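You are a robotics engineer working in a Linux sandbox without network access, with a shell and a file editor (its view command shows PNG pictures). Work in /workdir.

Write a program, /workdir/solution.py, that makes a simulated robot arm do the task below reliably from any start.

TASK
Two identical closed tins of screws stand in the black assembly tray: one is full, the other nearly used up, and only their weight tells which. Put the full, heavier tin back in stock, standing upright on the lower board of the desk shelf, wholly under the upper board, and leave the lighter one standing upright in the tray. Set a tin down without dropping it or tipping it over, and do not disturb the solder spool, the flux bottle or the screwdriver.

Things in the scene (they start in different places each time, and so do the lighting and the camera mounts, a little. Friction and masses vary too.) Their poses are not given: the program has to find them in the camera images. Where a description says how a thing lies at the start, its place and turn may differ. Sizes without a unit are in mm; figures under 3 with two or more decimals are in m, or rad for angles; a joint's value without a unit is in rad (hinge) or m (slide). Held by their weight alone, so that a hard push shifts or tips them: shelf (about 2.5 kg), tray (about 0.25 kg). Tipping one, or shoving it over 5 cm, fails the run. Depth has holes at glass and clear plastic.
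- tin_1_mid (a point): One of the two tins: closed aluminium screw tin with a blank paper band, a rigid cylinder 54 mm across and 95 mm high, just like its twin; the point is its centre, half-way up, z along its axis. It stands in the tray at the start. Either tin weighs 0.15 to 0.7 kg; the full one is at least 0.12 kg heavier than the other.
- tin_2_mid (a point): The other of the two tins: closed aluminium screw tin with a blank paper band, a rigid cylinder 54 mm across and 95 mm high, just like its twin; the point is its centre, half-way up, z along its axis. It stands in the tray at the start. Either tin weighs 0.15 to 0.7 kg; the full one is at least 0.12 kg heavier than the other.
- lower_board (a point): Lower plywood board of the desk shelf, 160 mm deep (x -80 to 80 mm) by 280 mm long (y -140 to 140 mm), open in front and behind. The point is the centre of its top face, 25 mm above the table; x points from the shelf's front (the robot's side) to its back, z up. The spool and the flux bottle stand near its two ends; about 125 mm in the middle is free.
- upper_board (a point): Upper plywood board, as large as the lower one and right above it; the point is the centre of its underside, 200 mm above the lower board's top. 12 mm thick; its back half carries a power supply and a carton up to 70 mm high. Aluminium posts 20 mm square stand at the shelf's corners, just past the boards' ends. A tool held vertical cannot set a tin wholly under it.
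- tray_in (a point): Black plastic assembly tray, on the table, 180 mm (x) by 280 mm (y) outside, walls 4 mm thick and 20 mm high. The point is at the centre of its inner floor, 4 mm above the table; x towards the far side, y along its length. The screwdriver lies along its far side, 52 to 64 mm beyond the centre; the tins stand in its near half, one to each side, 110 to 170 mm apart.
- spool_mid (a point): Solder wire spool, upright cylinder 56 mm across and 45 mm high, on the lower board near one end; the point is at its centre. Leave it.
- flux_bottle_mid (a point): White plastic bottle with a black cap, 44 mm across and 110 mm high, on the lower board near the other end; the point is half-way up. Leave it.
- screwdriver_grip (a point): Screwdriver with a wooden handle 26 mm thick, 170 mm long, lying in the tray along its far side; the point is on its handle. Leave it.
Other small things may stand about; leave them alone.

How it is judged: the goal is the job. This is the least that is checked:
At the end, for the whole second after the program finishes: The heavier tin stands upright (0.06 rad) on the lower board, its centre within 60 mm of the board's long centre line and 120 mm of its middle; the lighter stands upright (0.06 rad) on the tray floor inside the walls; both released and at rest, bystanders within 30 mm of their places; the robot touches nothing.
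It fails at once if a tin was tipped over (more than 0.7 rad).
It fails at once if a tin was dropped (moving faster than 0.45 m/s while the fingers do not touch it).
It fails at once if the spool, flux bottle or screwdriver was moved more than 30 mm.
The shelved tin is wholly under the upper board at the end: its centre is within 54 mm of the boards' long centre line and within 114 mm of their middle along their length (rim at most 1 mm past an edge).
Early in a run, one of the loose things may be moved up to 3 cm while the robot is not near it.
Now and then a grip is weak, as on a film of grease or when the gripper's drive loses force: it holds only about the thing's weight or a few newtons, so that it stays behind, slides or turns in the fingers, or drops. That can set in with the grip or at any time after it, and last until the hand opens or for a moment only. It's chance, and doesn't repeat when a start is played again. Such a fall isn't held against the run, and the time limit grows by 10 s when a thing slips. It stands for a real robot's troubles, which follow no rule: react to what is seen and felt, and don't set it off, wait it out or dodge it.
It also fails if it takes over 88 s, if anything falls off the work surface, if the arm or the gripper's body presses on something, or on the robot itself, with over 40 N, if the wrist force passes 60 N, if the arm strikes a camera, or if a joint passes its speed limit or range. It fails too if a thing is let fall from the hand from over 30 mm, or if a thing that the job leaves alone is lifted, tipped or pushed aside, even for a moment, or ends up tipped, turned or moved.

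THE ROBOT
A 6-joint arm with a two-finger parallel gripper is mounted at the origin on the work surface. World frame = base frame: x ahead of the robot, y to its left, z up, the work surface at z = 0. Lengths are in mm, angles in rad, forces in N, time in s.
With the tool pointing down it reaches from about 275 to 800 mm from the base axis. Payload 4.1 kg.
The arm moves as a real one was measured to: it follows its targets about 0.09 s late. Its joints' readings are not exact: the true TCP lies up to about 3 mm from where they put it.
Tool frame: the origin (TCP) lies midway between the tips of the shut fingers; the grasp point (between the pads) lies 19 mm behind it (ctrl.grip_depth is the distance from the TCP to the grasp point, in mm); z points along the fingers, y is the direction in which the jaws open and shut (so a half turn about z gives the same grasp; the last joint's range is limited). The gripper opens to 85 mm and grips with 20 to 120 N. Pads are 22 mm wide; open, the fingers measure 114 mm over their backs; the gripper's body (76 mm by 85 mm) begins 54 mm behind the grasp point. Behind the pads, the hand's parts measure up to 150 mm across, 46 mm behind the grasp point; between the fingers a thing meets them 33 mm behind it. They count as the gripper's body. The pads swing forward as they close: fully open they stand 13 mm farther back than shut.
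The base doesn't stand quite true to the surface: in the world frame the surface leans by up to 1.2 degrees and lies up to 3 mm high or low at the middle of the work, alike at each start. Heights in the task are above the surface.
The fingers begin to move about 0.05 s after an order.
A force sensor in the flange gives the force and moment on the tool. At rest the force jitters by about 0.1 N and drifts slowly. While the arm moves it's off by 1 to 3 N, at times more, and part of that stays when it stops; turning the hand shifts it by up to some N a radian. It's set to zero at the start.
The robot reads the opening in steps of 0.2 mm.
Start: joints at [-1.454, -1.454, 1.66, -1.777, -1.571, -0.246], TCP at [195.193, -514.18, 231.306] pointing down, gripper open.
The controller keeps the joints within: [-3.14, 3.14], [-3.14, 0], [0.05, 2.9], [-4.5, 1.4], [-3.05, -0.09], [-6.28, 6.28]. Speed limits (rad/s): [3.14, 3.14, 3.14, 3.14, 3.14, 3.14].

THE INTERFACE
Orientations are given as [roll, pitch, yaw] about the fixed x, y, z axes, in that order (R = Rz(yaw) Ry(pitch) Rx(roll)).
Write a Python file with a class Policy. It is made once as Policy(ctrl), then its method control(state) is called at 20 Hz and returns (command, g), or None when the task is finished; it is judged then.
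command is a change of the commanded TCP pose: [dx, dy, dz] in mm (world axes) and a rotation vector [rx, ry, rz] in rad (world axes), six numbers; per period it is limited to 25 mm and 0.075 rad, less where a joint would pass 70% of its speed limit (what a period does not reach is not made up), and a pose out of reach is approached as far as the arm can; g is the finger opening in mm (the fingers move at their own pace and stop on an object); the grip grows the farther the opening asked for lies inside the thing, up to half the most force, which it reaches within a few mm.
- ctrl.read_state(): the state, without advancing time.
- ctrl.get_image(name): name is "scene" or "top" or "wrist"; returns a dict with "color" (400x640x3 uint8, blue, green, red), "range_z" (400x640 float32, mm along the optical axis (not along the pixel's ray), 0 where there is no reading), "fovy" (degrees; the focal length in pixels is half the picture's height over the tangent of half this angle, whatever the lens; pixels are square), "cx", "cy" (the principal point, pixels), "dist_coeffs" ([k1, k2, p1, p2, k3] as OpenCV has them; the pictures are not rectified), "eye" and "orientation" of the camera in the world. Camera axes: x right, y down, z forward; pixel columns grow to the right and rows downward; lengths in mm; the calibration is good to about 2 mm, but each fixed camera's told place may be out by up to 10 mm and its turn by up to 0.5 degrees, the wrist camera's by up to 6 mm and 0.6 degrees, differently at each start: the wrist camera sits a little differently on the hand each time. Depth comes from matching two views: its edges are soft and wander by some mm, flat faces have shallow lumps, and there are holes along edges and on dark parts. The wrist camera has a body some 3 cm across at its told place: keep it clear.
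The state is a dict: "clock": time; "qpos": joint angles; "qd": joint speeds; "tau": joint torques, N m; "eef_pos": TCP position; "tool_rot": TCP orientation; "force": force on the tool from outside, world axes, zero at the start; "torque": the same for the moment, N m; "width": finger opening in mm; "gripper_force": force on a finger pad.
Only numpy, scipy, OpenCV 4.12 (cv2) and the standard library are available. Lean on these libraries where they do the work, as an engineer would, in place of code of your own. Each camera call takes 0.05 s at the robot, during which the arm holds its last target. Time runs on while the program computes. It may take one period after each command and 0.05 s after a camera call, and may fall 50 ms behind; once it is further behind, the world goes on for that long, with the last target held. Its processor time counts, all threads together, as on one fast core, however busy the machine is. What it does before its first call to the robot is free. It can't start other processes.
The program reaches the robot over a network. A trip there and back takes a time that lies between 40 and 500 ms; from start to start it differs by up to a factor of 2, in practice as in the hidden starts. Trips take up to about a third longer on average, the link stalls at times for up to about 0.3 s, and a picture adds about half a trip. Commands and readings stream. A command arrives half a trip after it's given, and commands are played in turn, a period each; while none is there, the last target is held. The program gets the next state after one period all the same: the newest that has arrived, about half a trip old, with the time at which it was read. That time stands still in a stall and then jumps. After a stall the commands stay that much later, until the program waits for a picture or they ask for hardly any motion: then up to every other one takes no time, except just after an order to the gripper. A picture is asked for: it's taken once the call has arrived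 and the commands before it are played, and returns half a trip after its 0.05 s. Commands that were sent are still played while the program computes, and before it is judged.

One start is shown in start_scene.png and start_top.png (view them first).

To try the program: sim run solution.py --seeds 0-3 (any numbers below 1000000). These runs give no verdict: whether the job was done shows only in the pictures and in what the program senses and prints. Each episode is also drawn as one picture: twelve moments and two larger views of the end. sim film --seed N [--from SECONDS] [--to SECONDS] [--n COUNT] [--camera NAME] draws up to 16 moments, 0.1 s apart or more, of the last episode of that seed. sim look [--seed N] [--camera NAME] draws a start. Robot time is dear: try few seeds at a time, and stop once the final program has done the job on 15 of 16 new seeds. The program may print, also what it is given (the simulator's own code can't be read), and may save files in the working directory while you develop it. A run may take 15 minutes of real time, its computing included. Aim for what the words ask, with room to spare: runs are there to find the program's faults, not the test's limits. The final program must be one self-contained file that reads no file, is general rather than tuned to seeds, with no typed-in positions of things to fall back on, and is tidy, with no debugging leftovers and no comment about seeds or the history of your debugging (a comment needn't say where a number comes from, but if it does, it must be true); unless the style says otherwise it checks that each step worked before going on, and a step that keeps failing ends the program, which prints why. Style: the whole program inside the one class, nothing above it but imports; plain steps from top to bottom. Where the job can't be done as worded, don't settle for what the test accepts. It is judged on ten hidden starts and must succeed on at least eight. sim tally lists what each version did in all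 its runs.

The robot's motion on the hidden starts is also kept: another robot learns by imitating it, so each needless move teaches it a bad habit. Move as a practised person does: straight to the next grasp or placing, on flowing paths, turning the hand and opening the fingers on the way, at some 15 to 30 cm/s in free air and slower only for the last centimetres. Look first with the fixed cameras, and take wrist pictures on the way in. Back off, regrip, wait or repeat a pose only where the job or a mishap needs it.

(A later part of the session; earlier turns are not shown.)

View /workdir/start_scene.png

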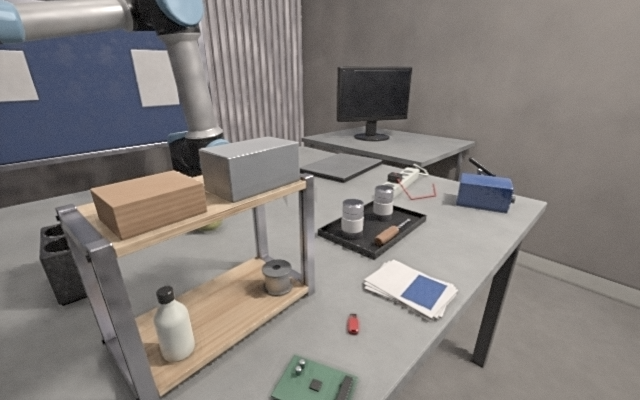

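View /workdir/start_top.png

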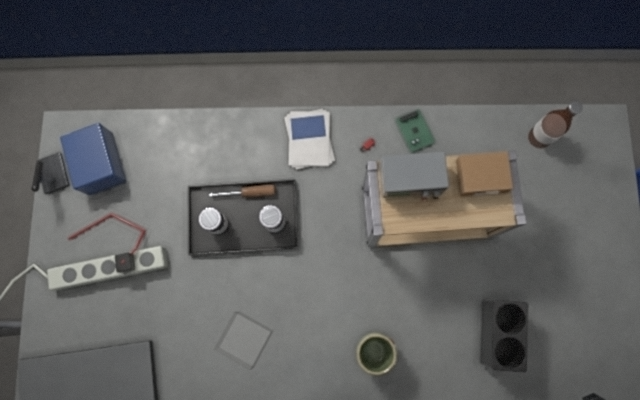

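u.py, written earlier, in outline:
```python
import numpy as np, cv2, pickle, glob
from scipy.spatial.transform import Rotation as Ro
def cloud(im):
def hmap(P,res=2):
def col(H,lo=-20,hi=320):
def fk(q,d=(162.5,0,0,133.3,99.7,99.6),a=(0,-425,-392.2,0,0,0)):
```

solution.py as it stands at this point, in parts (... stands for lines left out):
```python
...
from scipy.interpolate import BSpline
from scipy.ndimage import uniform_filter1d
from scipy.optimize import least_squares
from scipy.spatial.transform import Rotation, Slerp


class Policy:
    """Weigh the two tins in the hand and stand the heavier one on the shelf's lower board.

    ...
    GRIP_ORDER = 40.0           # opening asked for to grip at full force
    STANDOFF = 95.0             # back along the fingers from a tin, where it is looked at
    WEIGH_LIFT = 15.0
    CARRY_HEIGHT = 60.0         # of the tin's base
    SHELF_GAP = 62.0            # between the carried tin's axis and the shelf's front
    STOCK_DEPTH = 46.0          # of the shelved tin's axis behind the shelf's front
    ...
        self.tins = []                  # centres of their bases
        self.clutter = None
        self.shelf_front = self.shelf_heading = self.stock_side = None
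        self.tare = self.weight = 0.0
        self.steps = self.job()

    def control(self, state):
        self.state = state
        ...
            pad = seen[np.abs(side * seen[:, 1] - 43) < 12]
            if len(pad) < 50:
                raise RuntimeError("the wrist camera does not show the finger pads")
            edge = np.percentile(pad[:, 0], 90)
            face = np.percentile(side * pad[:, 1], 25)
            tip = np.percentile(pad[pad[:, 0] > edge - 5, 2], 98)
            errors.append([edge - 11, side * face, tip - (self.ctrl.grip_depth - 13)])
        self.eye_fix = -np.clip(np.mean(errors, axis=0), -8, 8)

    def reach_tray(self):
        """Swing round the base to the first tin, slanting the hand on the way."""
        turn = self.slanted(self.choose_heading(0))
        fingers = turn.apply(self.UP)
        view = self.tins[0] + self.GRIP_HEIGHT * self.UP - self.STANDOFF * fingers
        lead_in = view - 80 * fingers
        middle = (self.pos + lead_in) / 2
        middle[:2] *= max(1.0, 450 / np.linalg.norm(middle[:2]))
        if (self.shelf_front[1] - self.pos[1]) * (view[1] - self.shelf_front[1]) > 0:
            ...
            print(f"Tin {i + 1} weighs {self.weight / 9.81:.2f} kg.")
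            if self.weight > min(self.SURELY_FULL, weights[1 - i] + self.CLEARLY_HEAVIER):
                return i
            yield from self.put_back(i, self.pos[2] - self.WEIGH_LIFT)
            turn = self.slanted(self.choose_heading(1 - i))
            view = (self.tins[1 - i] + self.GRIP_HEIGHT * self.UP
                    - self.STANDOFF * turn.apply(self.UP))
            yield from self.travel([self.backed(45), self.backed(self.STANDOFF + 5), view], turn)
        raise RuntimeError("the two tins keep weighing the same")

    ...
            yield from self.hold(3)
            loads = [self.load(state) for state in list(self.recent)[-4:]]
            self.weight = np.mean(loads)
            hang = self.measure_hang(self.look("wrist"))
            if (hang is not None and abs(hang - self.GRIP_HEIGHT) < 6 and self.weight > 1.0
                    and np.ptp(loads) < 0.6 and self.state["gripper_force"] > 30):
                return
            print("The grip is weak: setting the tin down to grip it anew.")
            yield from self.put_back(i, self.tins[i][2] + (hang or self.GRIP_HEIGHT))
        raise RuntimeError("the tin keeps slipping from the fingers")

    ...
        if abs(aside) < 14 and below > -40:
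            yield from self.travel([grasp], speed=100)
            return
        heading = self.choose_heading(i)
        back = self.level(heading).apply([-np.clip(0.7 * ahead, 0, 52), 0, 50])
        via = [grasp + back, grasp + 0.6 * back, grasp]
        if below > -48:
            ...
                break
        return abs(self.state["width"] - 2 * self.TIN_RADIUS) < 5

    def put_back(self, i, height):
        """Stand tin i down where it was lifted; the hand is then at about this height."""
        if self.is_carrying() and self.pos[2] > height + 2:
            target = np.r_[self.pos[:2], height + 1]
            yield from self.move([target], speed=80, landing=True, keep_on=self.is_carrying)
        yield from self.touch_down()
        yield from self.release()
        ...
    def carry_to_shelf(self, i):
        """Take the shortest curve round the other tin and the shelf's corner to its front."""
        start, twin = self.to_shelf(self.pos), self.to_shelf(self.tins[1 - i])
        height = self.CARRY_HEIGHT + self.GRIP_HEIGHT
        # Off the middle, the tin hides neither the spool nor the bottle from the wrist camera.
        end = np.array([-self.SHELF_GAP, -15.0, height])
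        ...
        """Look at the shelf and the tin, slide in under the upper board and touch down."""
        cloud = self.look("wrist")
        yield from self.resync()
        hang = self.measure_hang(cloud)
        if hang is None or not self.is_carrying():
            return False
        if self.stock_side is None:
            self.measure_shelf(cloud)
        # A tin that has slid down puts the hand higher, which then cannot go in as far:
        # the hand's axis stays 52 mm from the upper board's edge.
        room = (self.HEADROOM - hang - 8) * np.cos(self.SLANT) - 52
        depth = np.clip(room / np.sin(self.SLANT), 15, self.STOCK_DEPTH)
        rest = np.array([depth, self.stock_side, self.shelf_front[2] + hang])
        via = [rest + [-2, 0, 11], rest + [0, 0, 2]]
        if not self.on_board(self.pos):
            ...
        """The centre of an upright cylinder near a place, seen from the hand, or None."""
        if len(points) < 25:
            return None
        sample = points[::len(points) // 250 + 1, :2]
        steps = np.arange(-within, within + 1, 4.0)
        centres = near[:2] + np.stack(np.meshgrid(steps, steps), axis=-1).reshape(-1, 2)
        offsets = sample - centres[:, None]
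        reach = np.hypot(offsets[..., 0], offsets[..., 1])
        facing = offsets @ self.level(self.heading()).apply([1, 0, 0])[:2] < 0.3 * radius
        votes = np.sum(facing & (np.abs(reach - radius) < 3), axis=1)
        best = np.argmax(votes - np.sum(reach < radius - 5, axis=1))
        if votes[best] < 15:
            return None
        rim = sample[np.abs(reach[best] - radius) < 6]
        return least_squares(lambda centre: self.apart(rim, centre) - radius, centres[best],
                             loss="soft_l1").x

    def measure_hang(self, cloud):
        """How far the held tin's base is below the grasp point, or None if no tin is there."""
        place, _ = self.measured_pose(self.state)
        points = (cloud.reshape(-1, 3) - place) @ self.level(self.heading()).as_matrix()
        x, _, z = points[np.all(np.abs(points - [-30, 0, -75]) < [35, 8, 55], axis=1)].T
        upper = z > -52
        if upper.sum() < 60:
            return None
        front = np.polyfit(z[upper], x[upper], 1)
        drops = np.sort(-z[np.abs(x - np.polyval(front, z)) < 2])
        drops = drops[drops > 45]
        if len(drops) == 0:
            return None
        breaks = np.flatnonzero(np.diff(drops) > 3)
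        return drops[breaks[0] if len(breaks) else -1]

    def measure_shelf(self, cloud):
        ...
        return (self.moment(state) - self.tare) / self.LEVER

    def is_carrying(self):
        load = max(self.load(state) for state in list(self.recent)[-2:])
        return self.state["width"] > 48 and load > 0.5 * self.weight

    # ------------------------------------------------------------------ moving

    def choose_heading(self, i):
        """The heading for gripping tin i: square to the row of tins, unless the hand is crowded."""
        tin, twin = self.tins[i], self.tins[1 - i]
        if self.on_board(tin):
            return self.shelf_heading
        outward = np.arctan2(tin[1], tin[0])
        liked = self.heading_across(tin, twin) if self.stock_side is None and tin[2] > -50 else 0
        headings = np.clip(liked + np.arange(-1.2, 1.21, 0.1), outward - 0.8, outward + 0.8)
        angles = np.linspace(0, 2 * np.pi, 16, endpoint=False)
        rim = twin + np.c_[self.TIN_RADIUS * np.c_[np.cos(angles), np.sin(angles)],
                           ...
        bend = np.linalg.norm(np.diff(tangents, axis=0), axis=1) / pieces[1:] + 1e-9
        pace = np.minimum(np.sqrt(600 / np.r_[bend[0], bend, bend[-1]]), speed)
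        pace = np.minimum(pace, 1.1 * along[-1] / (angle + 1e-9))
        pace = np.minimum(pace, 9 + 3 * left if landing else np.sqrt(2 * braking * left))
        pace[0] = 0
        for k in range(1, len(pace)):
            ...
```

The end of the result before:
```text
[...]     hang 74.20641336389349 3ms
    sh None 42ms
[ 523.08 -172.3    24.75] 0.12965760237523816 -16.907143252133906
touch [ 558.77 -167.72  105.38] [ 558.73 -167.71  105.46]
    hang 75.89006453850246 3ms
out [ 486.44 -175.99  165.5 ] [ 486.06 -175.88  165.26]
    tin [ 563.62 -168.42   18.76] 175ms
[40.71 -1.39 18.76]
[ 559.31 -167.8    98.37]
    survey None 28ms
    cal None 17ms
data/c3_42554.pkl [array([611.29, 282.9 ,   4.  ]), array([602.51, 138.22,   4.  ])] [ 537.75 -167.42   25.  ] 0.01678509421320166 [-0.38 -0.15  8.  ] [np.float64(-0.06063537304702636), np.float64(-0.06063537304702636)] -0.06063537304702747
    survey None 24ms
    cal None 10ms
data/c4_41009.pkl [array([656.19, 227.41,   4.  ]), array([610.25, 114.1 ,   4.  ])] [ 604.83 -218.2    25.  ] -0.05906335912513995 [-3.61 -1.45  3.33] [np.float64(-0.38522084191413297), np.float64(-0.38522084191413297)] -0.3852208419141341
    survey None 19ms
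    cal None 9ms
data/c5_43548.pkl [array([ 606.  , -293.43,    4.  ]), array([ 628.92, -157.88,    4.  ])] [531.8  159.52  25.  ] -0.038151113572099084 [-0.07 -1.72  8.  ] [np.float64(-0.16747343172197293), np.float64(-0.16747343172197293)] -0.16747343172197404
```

```bash
cd /workdir; python3 - <<'E'
s=open('solution.py').read()
def R(a,b):
    global s
    assert s.count(a)==1,(s.count(a),a); s=s.replace(a,b)
R('''            edge = np.percentile(pad[:, 0], 90)
            face = np.percentile(side * pad[:, 1], 25)
            tip = np.percentile(pad[pad[:, 0] > edge - 5, 2], 98)
            errors.append([edge - 11, side * face, tip - (self.ctrl.grip_depth - 13)])
''','''            edge = np.percentile(pad[:, 0], 90)
            face = np.percentile(side * pad[:, 1], 25)
            errors.append([edge - 11, side * face, 0])
''')
R('''        turn = self.slanted(self.choose_heading(0))
        fingers = turn.apply(self.UP)
        view = self.tins[0] + self.GRIP_HEIGHT * self.UP - self.STANDOFF * fingers
        lead_in = view - 80 * fingers
''','''        view, turn = self.viewpoint(0)
        lead_in = view - 80 * turn.apply(self.UP)
''')
R('''            yield from self.put_back(i, self.pos[2] - self.WEIGH_LIFT)
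            turn = self.slanted(self.choose_heading(1 - i))
            view = (self.tins[1 - i] + self.GRIP_HEIGHT * self.UP
                    - self.STANDOFF * turn.apply(self.UP))
''','''            yield from self.put_back(i)
            view, turn = self.viewpoint(1 - i)
''')
R('''            hang = self.measure_hang(self.look("wrist"))
            if (hang is not None and abs(hang - self.GRIP_HEIGHT) < 6 and self.weight > 1.0
                    and np.ptp(loads) < 0.6 and self.state["gripper_force"] > 30):
''','''            if (self.measure_hang(self.look("wrist")) and self.hang < self.GRIP_HEIGHT + 6
                    and self.weight > 1.0 and np.ptp(loads) < 0.6
                    and self.state["gripper_force"] > 30):
''')
R('self.put_back(i, self.tins[i][2] + (hang or self.GRIP_HEIGHT))','self.put_back(i)')
R('''    def put_back(self, i, height):
        """Stand tin i down where it was lifted; the hand is then at about this height."""
        if self.is_carrying() and self.pos[2] > height + 2:
            target = np.r_[self.pos[:2], height + 1]
''','''    def put_back(self, i):
        """Stand tin i down where it was lifted."""
        target = np.r_[self.pos[:2], self.tins[i][2] + self.hang + 2]
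        if self.is_carrying() and self.pos[2] > target[2] + 1:
''')
R("        self.tare = self.weight = 0.0\n","        self.tare = self.weight = 0.0\n        self.hang = self.GRIP_HEIGHT    # of the held tin's base below the grasp point\n")
R('''        hang = self.measure_hang(cloud)
        if hang is None or not self.is_carrying():''','''        if not (self.measure_hang(cloud) and self.is_carrying()):''')
R("(self.HEADROOM - hang - 8)","(self.HEADROOM - self.hang - 8)")
R("self.shelf_front[2] + hang]","self.shelf_front[2] + self.hang]")
R('"""How far the held tin\'s base is below the grasp point, or None if no tin is there."""','"""Find how far the held tin\'s base is below the grasp point; False if no tin is there."""')
R("        if upper.sum() < 60:\n            return None","        if upper.sum() < 60:\n            return False")
R("        if len(drops) == 0:\n            return None","        if len(drops) == 0:\n            return False")
R("        return drops[breaks[0] if len(breaks) else -1]","        self.hang = drops[breaks[0] if len(breaks) else -1]\n        return True")
R("heading = self.choose_heading(i)\n","heading = self.choose_heading(i, self.heading())\n")
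R('''    def choose_heading(self, i):
        """The heading for gripping tin i: square to the row of tins, unless the hand is crowded."""
''','''    def viewpoint(self, i):
        """The pose from which tin i in the tray is looked at and approached."""
        turn = self.slanted(self.choose_heading(i, self.heading_across(*self.tins)))
        return self.tins[i] + self.GRIP_HEIGHT * self.UP - self.STANDOFF * turn.apply(self.UP), turn

    def choose_heading(self, i, liked):
        """The heading for gripping tin i that is nearest the liked one and leaves the hand room."""
''')
R("        liked = self.heading_across(tin, twin) if self.stock_side is None and tin[2] > -50 else 0\n","")
R("height = self.CARRY_HEIGHT + self.GRIP_HEIGHT","height = twin[2] + self.CARRY_HEIGHT + self.GRIP_HEIGHT")
R("CARRY_HEIGHT = 60.0         # of the tin's base","CARRY_HEIGHT = 56.0         # of the tin's base above the tray's floor")
R("9 + 3 * left","9 + 2.5 * left")
R('''        load = max(self.load(state) for state in list(self.recent)[-2:])
''','''        load = np.mean([self.load(state) for state in list(self.recent)[-2:]])
''')
R("len(points) // 250 + 1","len(points) // 150 + 1")
R('''        offsets = sample - centres[:, None]
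        reach = np.hypot(offsets[..., 0], offsets[..., 1])
        facing = offsets @ self.level(self.heading()).apply([1, 0, 0])[:2] < 0.3 * radius
''','''        reach = cdist(centres, sample)
        ahead = self.level(self.heading()).apply([1, 0, 0])[:2]
        facing = sample @ ahead < (centres @ ahead)[:, None] + 0.3 * radius
''')
R('''        rim = sample[np.abs(reach[best] - radius) < 6]
''','''        rim = points[np.abs(self.apart(points, centres[best]) - radius) < 6]
''')
R("from scipy.spatial.transform","from scipy.spatial.distance import cdist\nfrom scipy.spatial.transform")
open('solution.py','w').write(s)
E
cat > wrap.txt <<'E'

import pickle
class Policy(Base):
    def __init__(s,ctrl):
        s.log=[];s.ims=[];s.fault=None;s.tk=0
        class C:
            grip_depth=ctrl.grip_depth
            read_state=staticmethod(ctrl.read_state)
            def get_image(_,n):
                im=ctrl.get_image(n);s.ims.append((n,im,ctrl.read_state(),s.stack()));return im
        super().__init__(C())
    def stack(s):
        g=s.steps;o=[]
        while g is not None and hasattr(g,'gi_code'): o.append(g.gi_code.co_name);g=g.gi_yieldfrom
        return '/'.join(o[1:])
    def control(s,st):
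        try: r=super().control(st)
        except Exception:
            import traceback;print(traceback.format_exc());r=None
        if r is not None and FAULT: r=FAULT(s,r)
        s.log.append(dict(st,tag=s.stack(),pos=s.pos,meas=s.measured_pose(st)[0],load=s.load(st),g=s.opening))
        if r is None:
            n=int(s.ims[0][1]['eye'][0]*100);print('log',n,'tins',np.round(s.tins,1).tolist(),'shelf',s.to_shelf(np.array(s.tins)).round(1).tolist(),s.shelf_front.round(),round(s.shelf_heading,2),'side',s.stock_side,'q3',max(l['qpos'][2] for l in s.log).round(2),'fix',s.eye_fix.round(1))
            pickle.dump(dict(log=s.log,ims=s.ims,Rt=s.table_turn,o=s.table_origin),open('/workdir/data/r_%d.pkl'%n,'wb'))
        return r
    def measure_hang(s,c):
        r=super().measure_hang(c);print('  t=%.1f hang'%s.state['clock'],r,round(s.hang,1),'w %.2f'%s.weight,'gf %.0f'%s.state['gripper_force']);return r
FAULT=None
E
cat > mk.sh <<'E'
sed 's/^class Policy:/class Base:/' solution.py > dev.py; cat wrap.txt >> dev.py; [ -n "$1" ] && cat $1 >> dev.py; true
E
sh mk.sh; sim run dev.py --seeds 3-6
```

```text
seed 3: ran (21.07 s, 0.11 s of it while the program computed)
  peaks (forces smoothed over 0.04 s; joint_speed as a share of its limit): {'wrist_N': 10.91, 'joint_speed': 0.52}
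  printed:
      t=7.0 hang True 67.1 w 1.94 gf 66
    Tin 1 weighs 0.20 kg.
      t=12.9 hang True 68.2 w 5.33 gf 66
    Tin 2 weighs 0.54 kg.
      t=15.8 hang True 68.2 w 5.33 gf 66
    Done: the full tin is on the shelf and the light one in the tray.
    log 42554 tins [[610.6, 288.8, 10.6], [578.4, -159.1, 29.6]] shelf [[90.7, 453.9, 10.6], [46.0, 7.2, 29.6]] [ 533. -168.   31.] 0.03 side 8.064648363172324 q3 2.71 fix [-0.4 -0.  -0. ]
seed 4: ran (26.69 s)
  peaks (forces smoothed over 0.04 s; joint_speed as a share of its limit): {'wrist_N': 10.42, 'joint_speed': 0.59}
  printed:
      t=6.1 hang True 67.9 w 5.62 gf 65
    Tin 1 weighs 0.57 kg.
      t=12.2 hang True 67.1 w 2.59 gf 66
    Tin 2 weighs 0.26 kg.
      t=18.1 hang True 66.9 w 5.39 gf 65
    Tin 1 weighs 0.55 kg.
      t=21.6 hang True 66.6 w 5.39 gf 65
    Done: the full tin is on the shelf and the light one in the tray.
    log 39993 tins [[634.4, 227.1, 28.4], [657.1, -155.3, 7.3]] shelf [[46.1, 7.7, 28.4], [113.9, -369.3, 7.3]] [588. 225.  30.] -0.12 side 8.174970626046452 q3 2.61 fix [-0.8  0.  -0. ]
seed 5: ran (32.12 s)
  peaks (forces smoothed over 0.04 s; joint_speed as a share of its limit): {'wrist_N': 13.47, 'joint_speed': 0.55}
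  printed:
      t=7.2 hang True 66.8 w 5.96 gf 66
    Tin 1 weighs 0.61 kg.
      t=13.2 hang True 68.7 w 1.72 gf 65
    Tin 2 weighs 0.18 kg.
      t=19.2 hang True 83.9 w 0.21 gf 12
    The grip is weak: setting the tin down to grip it anew.
      t=21.5 hang True 84.7 w 0.52 gf 14
    The grip is weak: setting the tin down to grip it anew.
      t=23.8 hang True 67.4 w 6.04 gf 66
    Tin 1 weighs 0.62 kg.
      t=27.0 hang True 66.1 w 6.04 gf 66
    Done: the full tin is on the shelf and the light one in the tray.
    log 41009 tins [[653.3, -214.1, 31.5], [617.6, 113.5, 10.8]] shelf [[46.6, 7.0, 31.5], [-9.0, 331.8, 10.8]] [ 606. -218.   33.] -0.06 side 7.406125026891864 q3 2.53 fix [-3.6 -1.4 -0. ]
seed 6: ran (28.11 s)
  peaks (forces smoothed over 0.04 s; joint_speed as a share of its limit): {'wrist_N': 12.42, 'joint_speed': 0.59}
  printed:
      t=6.3 hang True 67.5 w 5.91 gf 66
    Tin 1 weighs 0.60 kg.
      t=12.8 hang True 67.1 w 2.40 gf 66
    Tin 2 weighs 0.24 kg.
      t=19.3 hang True 67.2 w 5.90 gf 66
    Tin 1 weighs 0.60 kg.
      t=22.7 hang True 67.7 w 5.90 gf 67
    Done: the full tin is on the shelf and the light one in the tray.
    log 43548 tins [[577.9, 162.8, 26.1], [628.1, -157.5, 3.2]] shelf [[46.2, 4.8, 26.1], [106.8, -313.7, 3.2]] [532. 160.  27.] -0.03 side 5.395154861606521 q3 2.71 fix [-0.1 -1.8 -0. ]
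seed 3 drawn, picture: /workdir/pics/film_12_3.png
seed 4 drawn, picture: /workdir/pics/film_12_4.png
seed 5 drawn, picture: /workdir/pics/film_12_5.png
seed 6 drawn, picture: /workdir/pics/film_12_6.png
4 run
```

View /workdir/pics/film_12_5.png

```bash
cd /workdir; cat > show.py <<'E'
from u import *
import sys
np.set_printoptions(precision=1,suppress=True,linewidth=200)
d=pickle.load(open('data/r_%s.pkl'%sys.argv[1],'rb'));a,b,n=float(sys.argv[2]),float(sys.argv[3]),int(sys.argv[4])
L=d['log']
for i,l in enumerate(L):
    if a<=l['clock']<=b and i%n==0: print('%.2f'%l['clock'],l['tag'][-38:].ljust(38),l['pos'],'v%.0f'%(np.linalg.norm(l['pos']-L[i-1]['pos'])*20),l['meas'][2].round(1),l['force'],'L%.1f'%l['load'],'g%.0f w%.1f f%.0f'%(l['g'],l['width'],l['gripper_force']))
E
python3 show.py 41009 17.5 24.2 2; python3 show.py 42554 0 22 3
```

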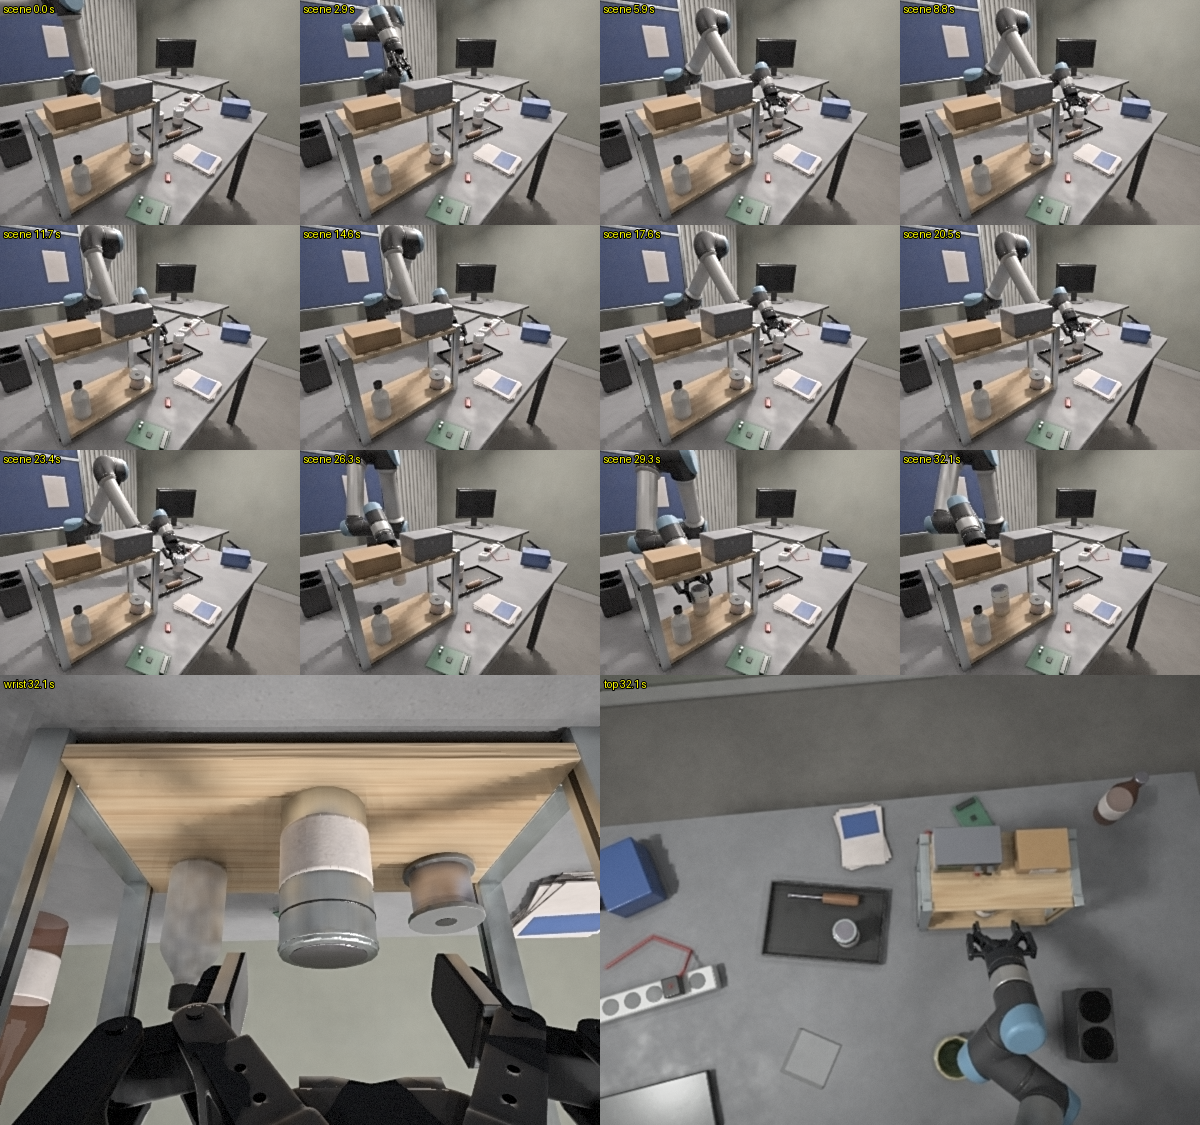

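```text
17.52 _full_tin/pick_up/straddle/travel/move [655.1 228.8  80.2] v37 90.0 [-0.4 -2.4  0.5] L-0.1 g78 w78.0 f0
17.63 _full_tin/pick_up/straddle/travel/move [656.4 228.3  78.8] v13 84.2 [-0.9 -2.   0. ] L0.1 g78 w78.0 f0
17.73 _full_tin/pick_up/straddle/travel/move [656.6 228.2  78.6] v2 81.0 [-0.3 -2.2  0.1] L-0.1 g78 w78.0 f0
17.83 take_full_tin/pick_up/grip/hold        [656.6 228.2  78.6] v0 79.0 [-0.7 -1.8 -0.7] L0.2 g78 w78.0 f0
17.91 take_full_tin/pick_up/grip/hold        [656.6 228.2  78.6] v0 78.6 [-0.5 -2.2 -0.2] L-0.0 g40 w78.0 f0
18.02 take_full_tin/pick_up/grip/hold        [656.6 228.2  78.6] v0 78.5 [-0.4 -1.8 -0.1] L0.0 g40 w78.0 f0
18.12 take_full_tin/pick_up/grip/hold        [656.6 228.2  78.6] v0 78.6 [-0.6 -2.1 -0.3] L0.0 g40 w66.5 f0
18.22 take_full_tin/pick_up/travel/move      [656.6 228.2  78.8] v4 78.7 [ 2.9 -3.6  2.1] L-4.8 g40 w52.7 f67
18.32 take_full_tin/pick_up/travel/move      [656.6 228.2  81.5] v38 78.8 [-0.2 -2.1  1.3] L-1.9 g40 w52.7 f66
18.43 take_full_tin/pick_up/travel/move      [656.6 228.2  87.8] v67 78.9 [ 0.7 -2.  -1.6] L0.5 g40 w52.7 f66
18.52 take_full_tin/pick_up/travel/move      [656.6 228.2  92.6] v36 80.2 [ 0.4 -1.8 -2.3] L1.5 g40 w53.5 f17
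18.63 take_full_tin/pick_up/travel/move      [656.6 228.2  93.6] v4 86.1 [-1.1 -1.6 -1.4] L1.1 g40 w53.7 f13
18.73 take_full_tin/pick_up/settle/hold      [656.6 228.2  93.6] v0 91.5 [-0.1 -1.9 -0.5] L0.5 g40 w53.7 f13
18.83 take_full_tin/pick_up/settle/hold      [656.6 228.2  93.6] v0 93.3 [-0.4 -2.  -0.9] L0.5 g40 w53.7 f12
18.93 take_full_tin/pick_up/hold             [656.6 228.2  93.6] v0 93.5 [ 0.3 -1.7 -0.9] L0.2 g40 w53.7 f12
19.03 full_tin/pick_up/put_back/release/hold [656.6 228.2  93.6] v0 93.5 [ 0.4 -1.7 -0.5] L0.1 g78 w53.7 f12
19.32 full_tin/pick_up/put_back/release/hold [656.6 228.2  93.6] v0 93.5 [ 0.2 -1.9 -0.5] L0.0 g78 w53.7 f12
19.41 _full_tin/pick_up/straddle/travel/move [656.6 228.2  93.3] v4 93.5 [-0.5 -2.3  0.3] L-0.2 g78 w60.7 f0
19.69 _full_tin/pick_up/straddle/travel/move [656.6 228.2  90.6] v38 93.6 [-0.4 -2.4  0.3] L-0.3 g78 w78.0 f0
19.79 _full_tin/pick_up/straddle/travel/move [656.6 228.2  84.3] v67 93.2 [-0.2 -2.1  0.7] L-0.4 g78 w78.0 f0
19.88 _full_tin/pick_up/straddle/travel/move [656.6 228.2  79.7] v34 91.5 [-1.  -1.8  0.5] L-0.3 g78 w78.0 f0
19.99 _full_tin/pick_up/straddle/travel/move [656.6 228.2  78.8] v3 85.8 [-0.3 -2.6  0.7] L-0.3 g78 w78.0 f0
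20.08 take_full_tin/pick_up/grip/hold        [656.6 228.2  78.8] v0 80.9 [-0.8 -2.1 -0.2] L0.1 g78 w78.0 f0
20.19 take_full_tin/pick_up/grip/hold        [656.6 228.2  78.8] v0 78.8 [-0.5 -1.4  0.6] L-0.4 g40 w78.0 f0
20.29 take_full_tin/pick_up/grip/hold        [656.6 228.2  78.8] v0 78.8 [-0.7 -1.5  0.4] L0.0 g40 w77.5 f0
20.39 take_full_tin/pick_up/grip/hold        [656.6 228.2  78.8] v0 78.8 [-0.6 -1.6  0.8] L0.0 g40 w64.1 f0
20.49 take_full_tin/pick_up/travel/move      [656.6 228.2  79. ] v4 79.1 [ 0.1 -1.2  3.7] L-3.5 g40 w52.7 f66
20.59 take_full_tin/pick_up/travel/move      [656.6 228.2  81.7] v38 79.1 [ 0.  -1.1  2.1] L-1.6 g40 w52.7 f66
20.68 take_full_tin/pick_up/travel/move      [656.6 228.2  88.1] v67 79.1 [ 0.8 -1.1 -0.4] L-0.1 g40 w52.7 f66
20.78 take_full_tin/pick_up/travel/move      [656.6 228.2  92.8] v36 80.5 [-0.2 -1.2 -2.3] L1.9 g40 w53.5 f18
20.88 take_full_tin/pick_up/travel/move      [656.6 228.2  93.8] v4 85.8 [-0.2 -2.6 -1.2] L1.3 g40 w53.5 f15
20.98 take_full_tin/pick_up/settle/hold      [656.6 228.2  93.8] v0 91.4 [-0.2 -1.8 -0.2] L0.9 g40 w53.5 f15
21.09 take_full_tin/pick_up/settle/hold      [656.6 228.2  93.8] v0 93.6 [ 0.4 -2.  -1.1] L1.0 g40 w53.5 f14
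21.19 take_full_tin/pick_up/hold             [656.6 228.2  93.8] v0 93.7 [ 0.8 -1.8 -0.9] L0.5 g40 w53.5 f14
21.28 full_tin/pick_up/put_back/release/hold [656.6 228.2  93.8] v0 93.7 [ 0.8 -1.8 -0.5] L0.4 g78 w53.5 f14
21.57 full_tin/pick_up/put_back/release/hold [656.6 228.2  93.8] v0 93.7 [ 0.7 -1.9 -0.5] L0.3 g78 w53.5 f14
21.68 _full_tin/pick_up/straddle/travel/move [656.6 228.2  93.6] v4 93.8 [ 0.  -2.   0.2] L0.1 g78 w63.1 f0
21.94 _full_tin/pick_up/straddle/travel/move [656.6 228.2  90.9] v38 93.8 [ 0.3 -2.2 -0.1] L0.0 g78 w78.0 f0
22.02 _full_tin/pick_up/straddle/travel/move [656.7 228.2  84.5] v68 93.6 [ 0.  -2.2  0.4] L-0.0 g78 w78.0 f0
22.14 _full_tin/pick_up/straddle/travel/move [656.7 228.2  79.8] v35 91.2 [-0.6 -1.3  0.6] L-0.1 g78 w78.0 f0
22.23 _full_tin/pick_up/straddle/travel/move [656.7 228.2  78.8] v4 86.5 [-0.1 -1.3  0. ] L0.2 g78 w78.0 f0
22.33 take_full_tin/pick_up/grip/hold        [656.7 228.2  78.8] v0 80.7 [-0.5 -1.4  0.4] L0.2 g78 w78.0 f0
22.43 take_full_tin/pick_up/grip/hold        [656.7 228.2  78.8] v0 78.9 [-0.3 -1.9  1.1] L-0.2 g40 w78.0 f0
22.54 take_full_tin/pick_up/grip/hold        [656.7 228.2  78.8] v0 78.8 [-0.3 -2.1  1. ] L0.0 g40 w76.7 f0
22.64 take_full_tin/pick_up/grip/hold        [656.7 228.2  78.8] v0 78.8 [-0.7 -2.1  0.8] L0.0 g40 w62.9 f0
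22.73 take_full_tin/pick_up/travel/move      [656.7 228.2  79.1] v4 79.1 [ 0.1 -1.9  4.1] L-3.5 g40 w52.7 f66
22.84 take_full_tin/pick_up/travel/move      [656.7 228.2  81.8] v38 79.1 [-0.1 -1.5  2.5] L-1.7 g40 w52.7 f66
22.93 take_full_tin/pick_up/travel/move      [656.7 228.2  88.1] v67 79.2 [ 0.7 -1.9 -0. ] L-0.0 g40 w52.7 f66
23.02 take_full_tin/pick_up/travel/move      [656.7 228.2  92.9] v36 79.8 [-0.4 -1.9 -6.6] L6.8 g40 w52.7 f66
23.12 take_full_tin/pick_up/travel/move      [656.7 228.2  93.8] v4 85.0 [-1.1 -2.1 -4.9] L5.3 g40 w52.7 f66
23.23 take_full_tin/pick_up/settle/hold      [656.7 228.2  93.8] v0 88.4 [-1.  -2.4 -6. ] L6.4 g40 w52.7 f66
23.32 take_full_tin/pick_up/settle/hold      [656.7 228.2  93.8] v0 91.7 [-1.2 -1.7 -5.7] L5.9 g40 w52.7 f66
23.44 take_full_tin/pick_up/hold             [656.7 228.2  93.8] v0 93.0 [-0.7 -2.1 -5.4] L6.0 g40 w52.7 f66
23.53 take_full_tin/pick_up/hold             [656.7 228.2  93.8] v0 93.0 [-0.7 -1.9 -5.7] L6.1 g40 w52.7 f66
23.82 stock/carry_to_shelf/move              [656.7 228.2  95. ] v17 92.9 [-1.  -1.7 -5.3] L6.0 g40 w52.7 f66
23.93 stock/carry_to_shelf/move              [656.2 228.   99.9] v61 93.0 [-0.8 -2.1 -5.8] L6.2 g40 w52.7 f66
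24.01 stock/carry_to_shelf/move              [653.2 226.5 109.1] v110 93.6 [-1.2 -2.1 -6.1] L6.6 g40 w52.7 f66
24.12 stock/carry_to_shelf/move              [644.7 222.1 119.2] v149 98.3 [-0.6 -2.9 -6.9] L6.6 g40 w52.7 f66
0.00 reach_tray/travel/move                 [ 196.  -518.3  245.8] v9659 245.7 [0. 0. 0.] L0.0 g85 w85.3 f0
0.45 reach_tray/travel/move                 [ 199.7 -512.4  246.7] v53 245.7 [-0.4 -0.1 -0.3] L0.2 g85 w85.2 f0
0.59 reach_tray/travel/move                 [ 207.5 -499.5  248.8] v135 246.2 [-0.5 -0.7 -0.5] L0.1 g85 w85.0 f0
0.74 reach_tray/travel/move                 [ 221.9 -475.7  252.4] v212 247.6 [-0.2 -1.  -1. ] L0.4 g85 w85.0 f0
0.90 reach_tray/travel/move                 [ 241.5 -442.6  257.1] v278 250.5 [-0.2 -0.2 -1.5] L0.5 g85 w85.0 f0
1.04 reach_tray/travel/move                 [ 263.  -405.2  262. ] v290 254.6 [-0.5 -0.6 -1.5] L0.6 g85 w85.0 f0
1.19 reach_tray/travel/move                 [ 284.1 -367.4  266.3] v290 259.5 [-0.4 -1.5 -0.9] L0.7 g85 w85.0 f0
1.35 reach_tray/travel/move                 [ 304.7 -329.3  270. ] v290 264.3 [-0.3 -1.5  0.5] L1.1 g85 w85.0 f0
1.49 reach_tray/travel/move                 [ 324.7 -290.8  273. ] v290 268.1 [ 0.2 -1.  -1.4] L1.3 g85 w85.0 f0
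1.63 reach_tray/travel/move                 [ 344.1 -251.9  275.3] v290 271.3 [-0.4 -1.4 -0.2] L1.6 g85 w85.0 f0
1.79 reach_tray/travel/move                 [ 362.7 -212.6  276.7] v290 274.2 [ 0.9 -2.2 -0.1] L2.0 g85 w85.0 f0
1.94 reach_tray/travel/move                 [ 380.3 -172.9  277.2] v290 276.1 [ 1.  -2.8 -0.4] L2.3 g85 w85.0 f0
2.10 reach_tray/travel/move                 [ 397.  -132.7  276.6] v290 277.1 [-1.2 -1.8 -0.3] L2.7 g85 w85.0 f0
2.24 reach_tray/travel/move                 [412.3 -92.  274.7] v290 277.1 [ 0.2 -1.3  0.3] L3.0 g85 w85.0 f0
2.39 reach_tray/travel/move                 [426.2 -51.  271.3] v290 275.8 [-1.2 -1.9  1.3] L3.4 g85 w85.0 f0
2.54 reach_tray/travel/move                 [438.3  -9.5 266.1] v290 273.2 [-0.3 -2.1  0.4] L3.7 g85 w85.0 f0
2.69 reach_tray/travel/move                 [448.1  32.3 258.8] v290 268.9 [ 0.8 -2.1 -1.3] L4.1 g85 w85.0 f0
2.84 reach_tray/travel/move                 [455.1  74.  249.1] v290 262.7 [ 1.  -1.8  0.7] L4.3 g85 w85.0 f0
3.00 reach_tray/travel/move                 [461.1 115.5 237.4] v290 253.8 [-0.7 -2.2 -0.8] L4.8 g85 w85.0 f0
3.15 reach_tray/travel/move                 [468.6 156.4 224.6] v290 242.9 [-0.8 -1.6  0. ] L5.1 g85 w85.0 f0
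3.28 reach_tray/travel/move                 [478.  196.3 210. ] v290 232.2 [ 0.7 -2.  -0.1] L5.4 g85 w85.0 f0
3.45 reach_tray/travel/move                 [490.5 234.2 192.8] v290 217.1 [-1.  -1.9 -0.3] L5.7 g85 w85.0 f0
3.59 reach_tray/travel/move                 [506.6 265.4 173.2] v250 202.3 [-0.7 -1.9  0.4] L6.0 g85 w85.0 f0
3.74 reach_tray/travel/move                 [523.3 282.2 155.1] v175 183.7 [ 0.  -1.   1.1] L6.2 g85 w85.0 f0
3.89 reach_tray/travel/move                 [536.1 286.9 142.3] v100 164.3 [-0.6 -0.8 -0.2] L6.4 g85 w85.0 f0
4.05 reach_tray/travel/move                 [541.4 287.1 137.3] v26 147.6 [-1.2 -2.  -0.3] L6.6 g85 w85.0 f0
4.20 _full_tin/pick_up/straddle/travel/move [542.1 287.2 136.7] v4 138.8 [ 0.3 -1.8 -0.5] L6.5 g78 w85.0 f0
4.53 _full_tin/pick_up/straddle/travel/move [547.5 288.4 134.7] v62 136.8 [-1.5 -2.6  0.4] L6.5 g78 w81.6 f0
4.67 _full_tin/pick_up/straddle/travel/move [562.3 291.3 127.4] v136 135.8 [-2.1 -2.   0. ] L6.7 g78 w78.0 f0
4.82 _full_tin/pick_up/straddle/travel/move [579.  291.4 112.4] v149 132.0 [-1.9 -1.1  0.5] L6.5 g78 w78.0 f0
4.97 _full_tin/pick_up/straddle/travel/move [592.6 290.6  98.1] v119 120.0 [-1.6 -1.4 -0.3] L6.3 g78 w78.0 f0
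5.12 _full_tin/pick_up/straddle/travel/move [602.3 290.   87.8] v82 104.5 [-0.1 -2.3 -0.5] L6.6 g78 w78.0 f0
5.28 _full_tin/pick_up/straddle/travel/move [608.2 289.6  81.7] v44 92.2 [-0.8 -1.8 -0.9] L6.6 g78 w78.0 f0
5.42 _full_tin/pick_up/straddle/travel/move [610.2 289.5  79.5] v9 84.1 [-0.6 -2.  -0.4] L6.6 g78 w78.0 f0
5.58 take_full_tin/pick_up/grip/hold        [610.4 289.5  79.4] v0 80.2 [-0.2 -2.  -0.4] L6.5 g78 w78.0 f0
5.72 take_full_tin/pick_up/grip/hold        [610.4 289.5  79.4] v0 79.4 [-0.2 -2.  -0.2] L-0.0 g40 w78.0 f0
5.87 take_full_tin/pick_up/grip/hold        [610.4 289.5  79.4] v0 79.4 [ 0.1 -2.  -0.3] L0.0 g40 w72.3 f0
6.03 take_full_tin/pick_up/travel/move      [610.4 289.5  79.6] v4 79.7 [ 0.  -2.2  2.2] L-3.6 g40 w52.4 f66
6.17 take_full_tin/pick_up/travel/move      [610.4 289.5  85.3] v60 79.7 [ 0.4 -1.4  1.1] L-1.8 g40 w52.4 f66
6.33 take_full_tin/pick_up/travel/move      [610.4 289.5  93.4] v36 81.5 [-0.5 -1.7 -2.8] L2.3 g40 w52.4 f66
6.47 take_full_tin/pick_up/settle/hold      [610.4 289.5  94.4] v0 89.9 [-0.8 -2.4 -1.8] L1.7 g40 w52.4 f66
6.62 take_full_tin/pick_up/settle/hold      [610.4 289.5  94.4] v0 94.1 [-0.7 -1.4 -1.7] L1.9 g40 w52.4 f66
6.77 take_full_tin/pick_up/hold             [610.4 289.5  94.4] v0 94.1 [-0.5 -1.5 -1.8] L2.0 g40 w52.4 f66
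7.10 take_full_tin/put_back/move            [610.4 289.5  92. ] v28 94.1 [-0.8 -1.5 -1.7] L1.9 g40 w52.4 f66
7.25 take_full_tin/put_back/move            [610.4 289.5  87.3] v28 93.2 [-0.2 -1.9 -1.6] L1.8 g40 w52.4 f66
7.32 take_full_tin/put_back/move            [610.4 289.5  84.1] v19 91.6 [-1.2 -1.9 -2.2] L1.8 g40 w52.4 f66
7.54 take_full_tin/put_back/move            [610.4 289.5  81.8] v13 86.5 [-0.6 -2.1 -1.9] L1.9 g40 w52.4 f66
7.70 take_full_tin/put_back/move            [610.4 289.5  80.5] v5 83.4 [-0.5 -2.2 -1.8] L1.9 g40 w52.4 f66
7.85 take_full_tin/put_back/touch_down      [610.4 289.5  79.6] v9 81.3 [-0.5 -2.2 -2.1] L1.9 g40 w52.4 f66
8.00 take_full_tin/put_back/touch_down      [610.4 289.5  78.2] v9 80.0 [-0.7 -2.  -2.1] L1.9 g40 w52.4 f66
8.15 take_full_tin/put_back/release/hold    [610.4 289.5  78.2] v0 79.6 [-2.7 -2.7  6.9] L-4.9 g78 w52.4 f66
8.29 take_full_tin/travel/move              [610.2 289.5  78.4] v6 78.4 [-0.6 -2.1 -0.5] L0.1 g78 w64.3 f0
8.45 take_full_tin/travel/move              [606.  289.8  82.3] v61 78.2 [-0.5 -2.2 -0.4] L0.1 g78 w78.0 f0
8.60 take_full_tin/travel/move              [593.7 290.5  93.8] v137 79.6 [ 0.3 -1.8 -1.1] L0.0 g78 w78.0 f0
8.74 take_full_tin/travel/move              [574.7 291.7 111.6] v178 86.4 [-0.4 -1.2 -1.2] L0.1 g78 w78.0 f0
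8.88 take_full_tin/travel/move              [559.8 292.6 125.5] v111 100.0 [-0.3 -2.8 -1. ] L0.0 g78 w78.0 f0
9.05 take_full_tin/travel/move              [550.6 288.2 133.9] v97 119.0 [-1.1 -1.3 -1. ] L0.0 g78 w78.0 f0
9.20 take_full_tin/travel/move              [543.6 268.9 139.7] v168 129.9 [-1.  -1.4 -0.5] L0.1 g78 w78.0 f0
9.34 take_full_tin/travel/move              [538.7 237.1 143.2] v237 136.7 [-1.6 -1.3 -0.6] L0.2 g78 w78.0 f0
9.49 take_full_tin/travel/move              [535.7 201.  144.6] v232 141.4 [-0.5 -1.3  0.5] L0.1 g78 w78.0 f0
9.65 take_full_tin/travel/move              [534.4 173.2 144.9] v161 144.0 [-1.1 -2.4 -0.5] L0.0 g78 w78.0 f0
9.80 take_full_tin/travel/move              [533.8 156.8 144.8] v82 144.8 [-0.9 -2.3  0.1] L0.2 g78 w78.0 f0
9.95 take_full_tin/travel/move              [533.6 151.2 144.7] v19 144.9 [-0.3 -2.6  0.4] L0.1 g78 w78.0 f0
10.29 _full_tin/pick_up/straddle/travel/move [534.5 150.7 144.1] v17 144.7 [-0.5 -2.5 -0.5] L0.1 g78 w78.0 f0
10.44 _full_tin/pick_up/straddle/travel/move [541.8 149.9 138.3] v87 144.5 [-1.5 -2.3 -0.6] L0.1 g78 w78.0 f0
10.59 _full_tin/pick_up/straddle/travel/move [557.1 148.4 125.5] v152 141.0 [-1.5 -1.8 -0.2] L0.2 g78 w78.0 f0
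10.74 _full_tin/pick_up/straddle/travel/move [573.6 147.4 109. ] v150 131.4 [-0.9 -2.  -0.3] L0.1 g78 w78.0 f0
10.89 _full_tin/pick_up/straddle/travel/move [586.8 146.8  95.4] v114 116.9 [-0.9 -2.  -1. ] L0.1 g78 w78.0 f0
11.03 _full_tin/pick_up/straddle/travel/move [596.  146.3  85.9] v76 102.2 [-0.9 -2.4 -0.8] L0.1 g78 w78.0 f0
11.19 _full_tin/pick_up/straddle/travel/move [601.4 146.   80.4] v38 90.0 [-0.6 -1.2 -0.4] L0.1 g78 w78.0 f0
11.34 _full_tin/pick_up/straddle/travel/move [602.9 145.9  78.8] v6 83.5 [-0.6 -1.9 -0.5] L0.1 g78 w78.0 f0
11.47 take_full_tin/pick_up/grip/hold        [603.  145.9  78.7] v0 79.9 [-1.2 -1.8 -1.2] L0.2 g78 w78.0 f0
11.64 take_full_tin/pick_up/grip/hold        [603.  145.9  78.7] v0 78.7 [-1.2 -1.8 -0.7] L0.1 g40 w78.0 f0
11.78 take_full_tin/pick_up/grip/hold        [603.  145.9  78.7] v0 78.7 [-1.5 -2.1 -0.7] L0.0 g40 w68.9 f0
11.94 take_full_tin/pick_up/travel/move      [603.  145.9  78.9] v4 79.0 [-0.4 -1.2  1.6] L-2.9 g40 w52.4 f66
12.09 take_full_tin/pick_up/travel/move      [603.  145.9  84.6] v60 79.1 [-0.2 -1.3  1.3] L-2.5 g40 w52.4 f66
12.24 take_full_tin/pick_up/travel/move      [603.  145.9  92.7] v36 79.7 [-0.8 -2.  -6.9] L6.1 g40 w52.4 f66
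12.39 take_full_tin/pick_up/settle/hold      [603.  145.9  93.7] v0 87.3 [-0.6 -1.9 -5. ] L5.2 g40 w52.4 f66
12.53 take_full_tin/pick_up/settle/hold      [603.  145.9  93.7] v0 92.6 [-1.1 -1.6 -5.7] L5.0 g40 w52.4 f66
12.69 take_full_tin/pick_up/hold             [603.  145.9  93.7] v0 93.0 [-0.8 -1.5 -6.3] L5.4 g40 w52.4 f66
12.99 stock/carry_to_shelf/move              [603.  145.9  94.9] v17 93.0 [-0.8 -1.7 -6.5] L5.3 g40 w52.4 f66
13.16 stock/carry_to_shelf/move              [601.7 145.3 104. ] v87 93.4 [-0.9 -1.7 -6.7] L5.5 g40 w52.4 f66
13.31 stock/carry_to_shelf/move              [591.8 140.7 119.4] v145 99.0 [-0.7 -1.7 -6.5] L5.6 g40 w52.4 f66
13.46 stock/carry_to_shelf/move              [568.8 129.9 129.9] v206 113.2 [ 0.8 -1.6 -5.4] L4.6 g40 w52.4 f66
13.61 stock/carry_to_shelf/move              [539.3 115.8 132.9] v220 126.2 [ 0.4 -1.9 -6.5] L4.3 g40 w52.4 f66
13.74 stock/carry_to_shelf/move              [512.6  96.5 134.1] v220 131.4 [-1.1 -2.6 -4.5] L5.0 g40 w52.4 f66
13.90 stock/carry_to_shelf/move              [491.   71.7 134.8] v220 133.0 [-1.3 -1.6 -6.4] L5.6 g40 w52.4 f66
14.06 stock/carry_to_shelf/move              [474.7  43.1 135. ] v220 133.9 [-2.7 -1.4 -5.2] L5.6 g40 w52.4 f66
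14.21 stock/carry_to_shelf/move              [463.5  12.1 134.9] v220 134.3 [-1.1 -2.  -5.4] L5.5 g40 w52.4 f66
14.36 stock/carry_to_shelf/move              [458.6 -20.5 134.8] v220 134.3 [-0.9 -2.1 -5.7] L5.6 g40 w52.4 f66
14.50 stock/carry_to_shelf/move              [457.9 -53.5 134.7] v220 134.1 [-1.2 -1.3 -5.8] L5.5 g40 w52.4 f66
14.66 stock/carry_to_shelf/move              [459.9 -86.4 134.6] v220 134.1 [-0.6 -1.8 -5.9] L5.5 g40 w52.4 f66
14.81 stock/carry_to_shelf/move              [ 464.  -119.1  134.6] v220 134.1 [-0.1 -2.4 -5.4] L5.3 g40 w52.4 f66
14.93 stock/carry_to_shelf/move              [ 469.2 -149.9  134.6] v195 134.1 [-1.4 -2.1 -5.5] L5.4 g40 w52.4 f66
14.93 stock/carry_to_shelf/move              [ 473.4 -171.4  134.6] v120 134.1 [-1.4 -2.1 -5.5] L5.4 g40 w52.4 f66
15.26 stock/carry_to_shelf/move              [ 475.5 -181.   134.6] v44 134.0 [-1.4  3.  -5.9] L5.9 g40 w52.4 f66
15.40 stock/carry_to_shelf/move              [ 476.  -183.5  134.6] v4 134.1 [-0.2 -2.2 -6.5] L5.3 g40 w52.4 f66
15.94 stock/insert/move                      [ 478.3 -181.8  133.8] v38 134.1 [ 0.3 -2.2 -5.5] L5.2 g40 w52.4 f66
16.08 stock/insert/move                      [ 488.9 -174.9  130.2] v112 133.7 [-0.5 -2.4 -6.5] L5.4 g40 w52.4 f66
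16.24 stock/insert/move                      [ 508.4 -165.7  124.5] v159 131.3 [-1.2 -2.6 -4.7] L5.8 g40 w52.4 f66
16.38 stock/insert/move                      [ 530.2 -160.2  119.2] v147 126.7 [-1.6 -2.5 -5.4] L5.7 g40 w52.4 f66
16.54 stock/insert/move                      [ 547.5 -159.   115.8] v103 121.1 [-1.1 -2.  -6. ] L5.4 g40 w52.4 f66
16.68 stock/insert/move                      [ 559.3 -158.7  112.9] v71 116.9 [-0.2 -2.  -6. ] L5.1 g40 w52.4 f66
16.84 stock/insert/move                      [ 567.2 -158.5  110.2] v49 113.6 [ 0.2 -1.4 -6.1] L5.2 g40 w52.4 f66
16.98 stock/insert/move                      [ 572.3 -158.3  107.8] v34 111.1 [-0.4 -1.6 -5.4] L5.2 g40 w52.4 f66
17.13 stock/insert/move                      [ 575.6 -158.2  105.5] v23 108.4 [-0.2 -1.7 -5.5] L5.0 g40 w52.4 f66
17.29 stock/insert/move                      [ 577.4 -158.2  103.5] v16 105.9 [-0.1 -2.1 -5.6] L5.2 g40 w52.4 f66
17.43 stock/insert/move                      [ 578.2 -158.2  101.9] v11 103.9 [-1.1 -1.8 -5.4] L5.3 g40 w52.4 f66
17.58 stock/insert/touch_down                [ 578.4 -158.2  100.9] v9 102.1 [-0.5 -1.9 -5.7] L5.3 g40 w52.4 f66
17.73 stock/insert/touch_down                [ 578.4 -158.2   99.6] v9 100.8 [-0.4 -1.8 -5.5] L5.2 g40 w52.4 f66
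17.89 stock/insert/touch_down                [ 578.4 -158.2   98.2] v9 99.6 [-0.3 -1.8 -5.3] L5.3 g40 w52.4 f66
18.04 stock/release/hold                     [ 578.4 -158.2   97.3] v0 98.7 [-2.7 -1.5  2.2] L-0.3 g70 w52.5 f67
18.19 stock/release/hold                     [ 578.4 -158.2   97.3] v0 98.5 [ 2.  -3.5  3.6] L-6.4 g70 w53.0 f40
18.33 stock/travel/move                      [ 577.6 -158.2   98. ] v17 97.4 [ 0.2 -2.2  0.4] L-0.1 g70 w69.9 f0
18.48 stock/travel/move                      [ 570.7 -158.4  104.4] v87 97.4 [ 0.4 -2.3 -0.1] L-0.1 g70 w70.0 f0
18.64 stock/travel/move                      [ 555.7 -158.8  118.5] v162 100.7 [ 0.5 -1.7 -1.1] L-0.1 g70 w70.0 f0
18.79 stock/travel/move                      [ 534.9 -159.4  137.9] v191 111.2 [ 0.8 -1.6 -1. ] L-0.1 g70 w70.0 f0
18.94 stock/travel/move                      [ 518.5 -159.8  153.2] v125 128.7 [ 0.3 -1.8 -0. ] L-0.1 g70 w70.0 f0
19.08 stock/travel/move                      [ 510.3 -160.1  160.8] v49 145.9 [-0.8 -1.8 -0.4] L-0.2 g70 w70.0 f0
19.23 stock/travel/move                      [ 508.9 -160.1  162.1] v2 157.7 [-1.4 -2.5  0.2] L0.0 g70 w70.0 f0
```

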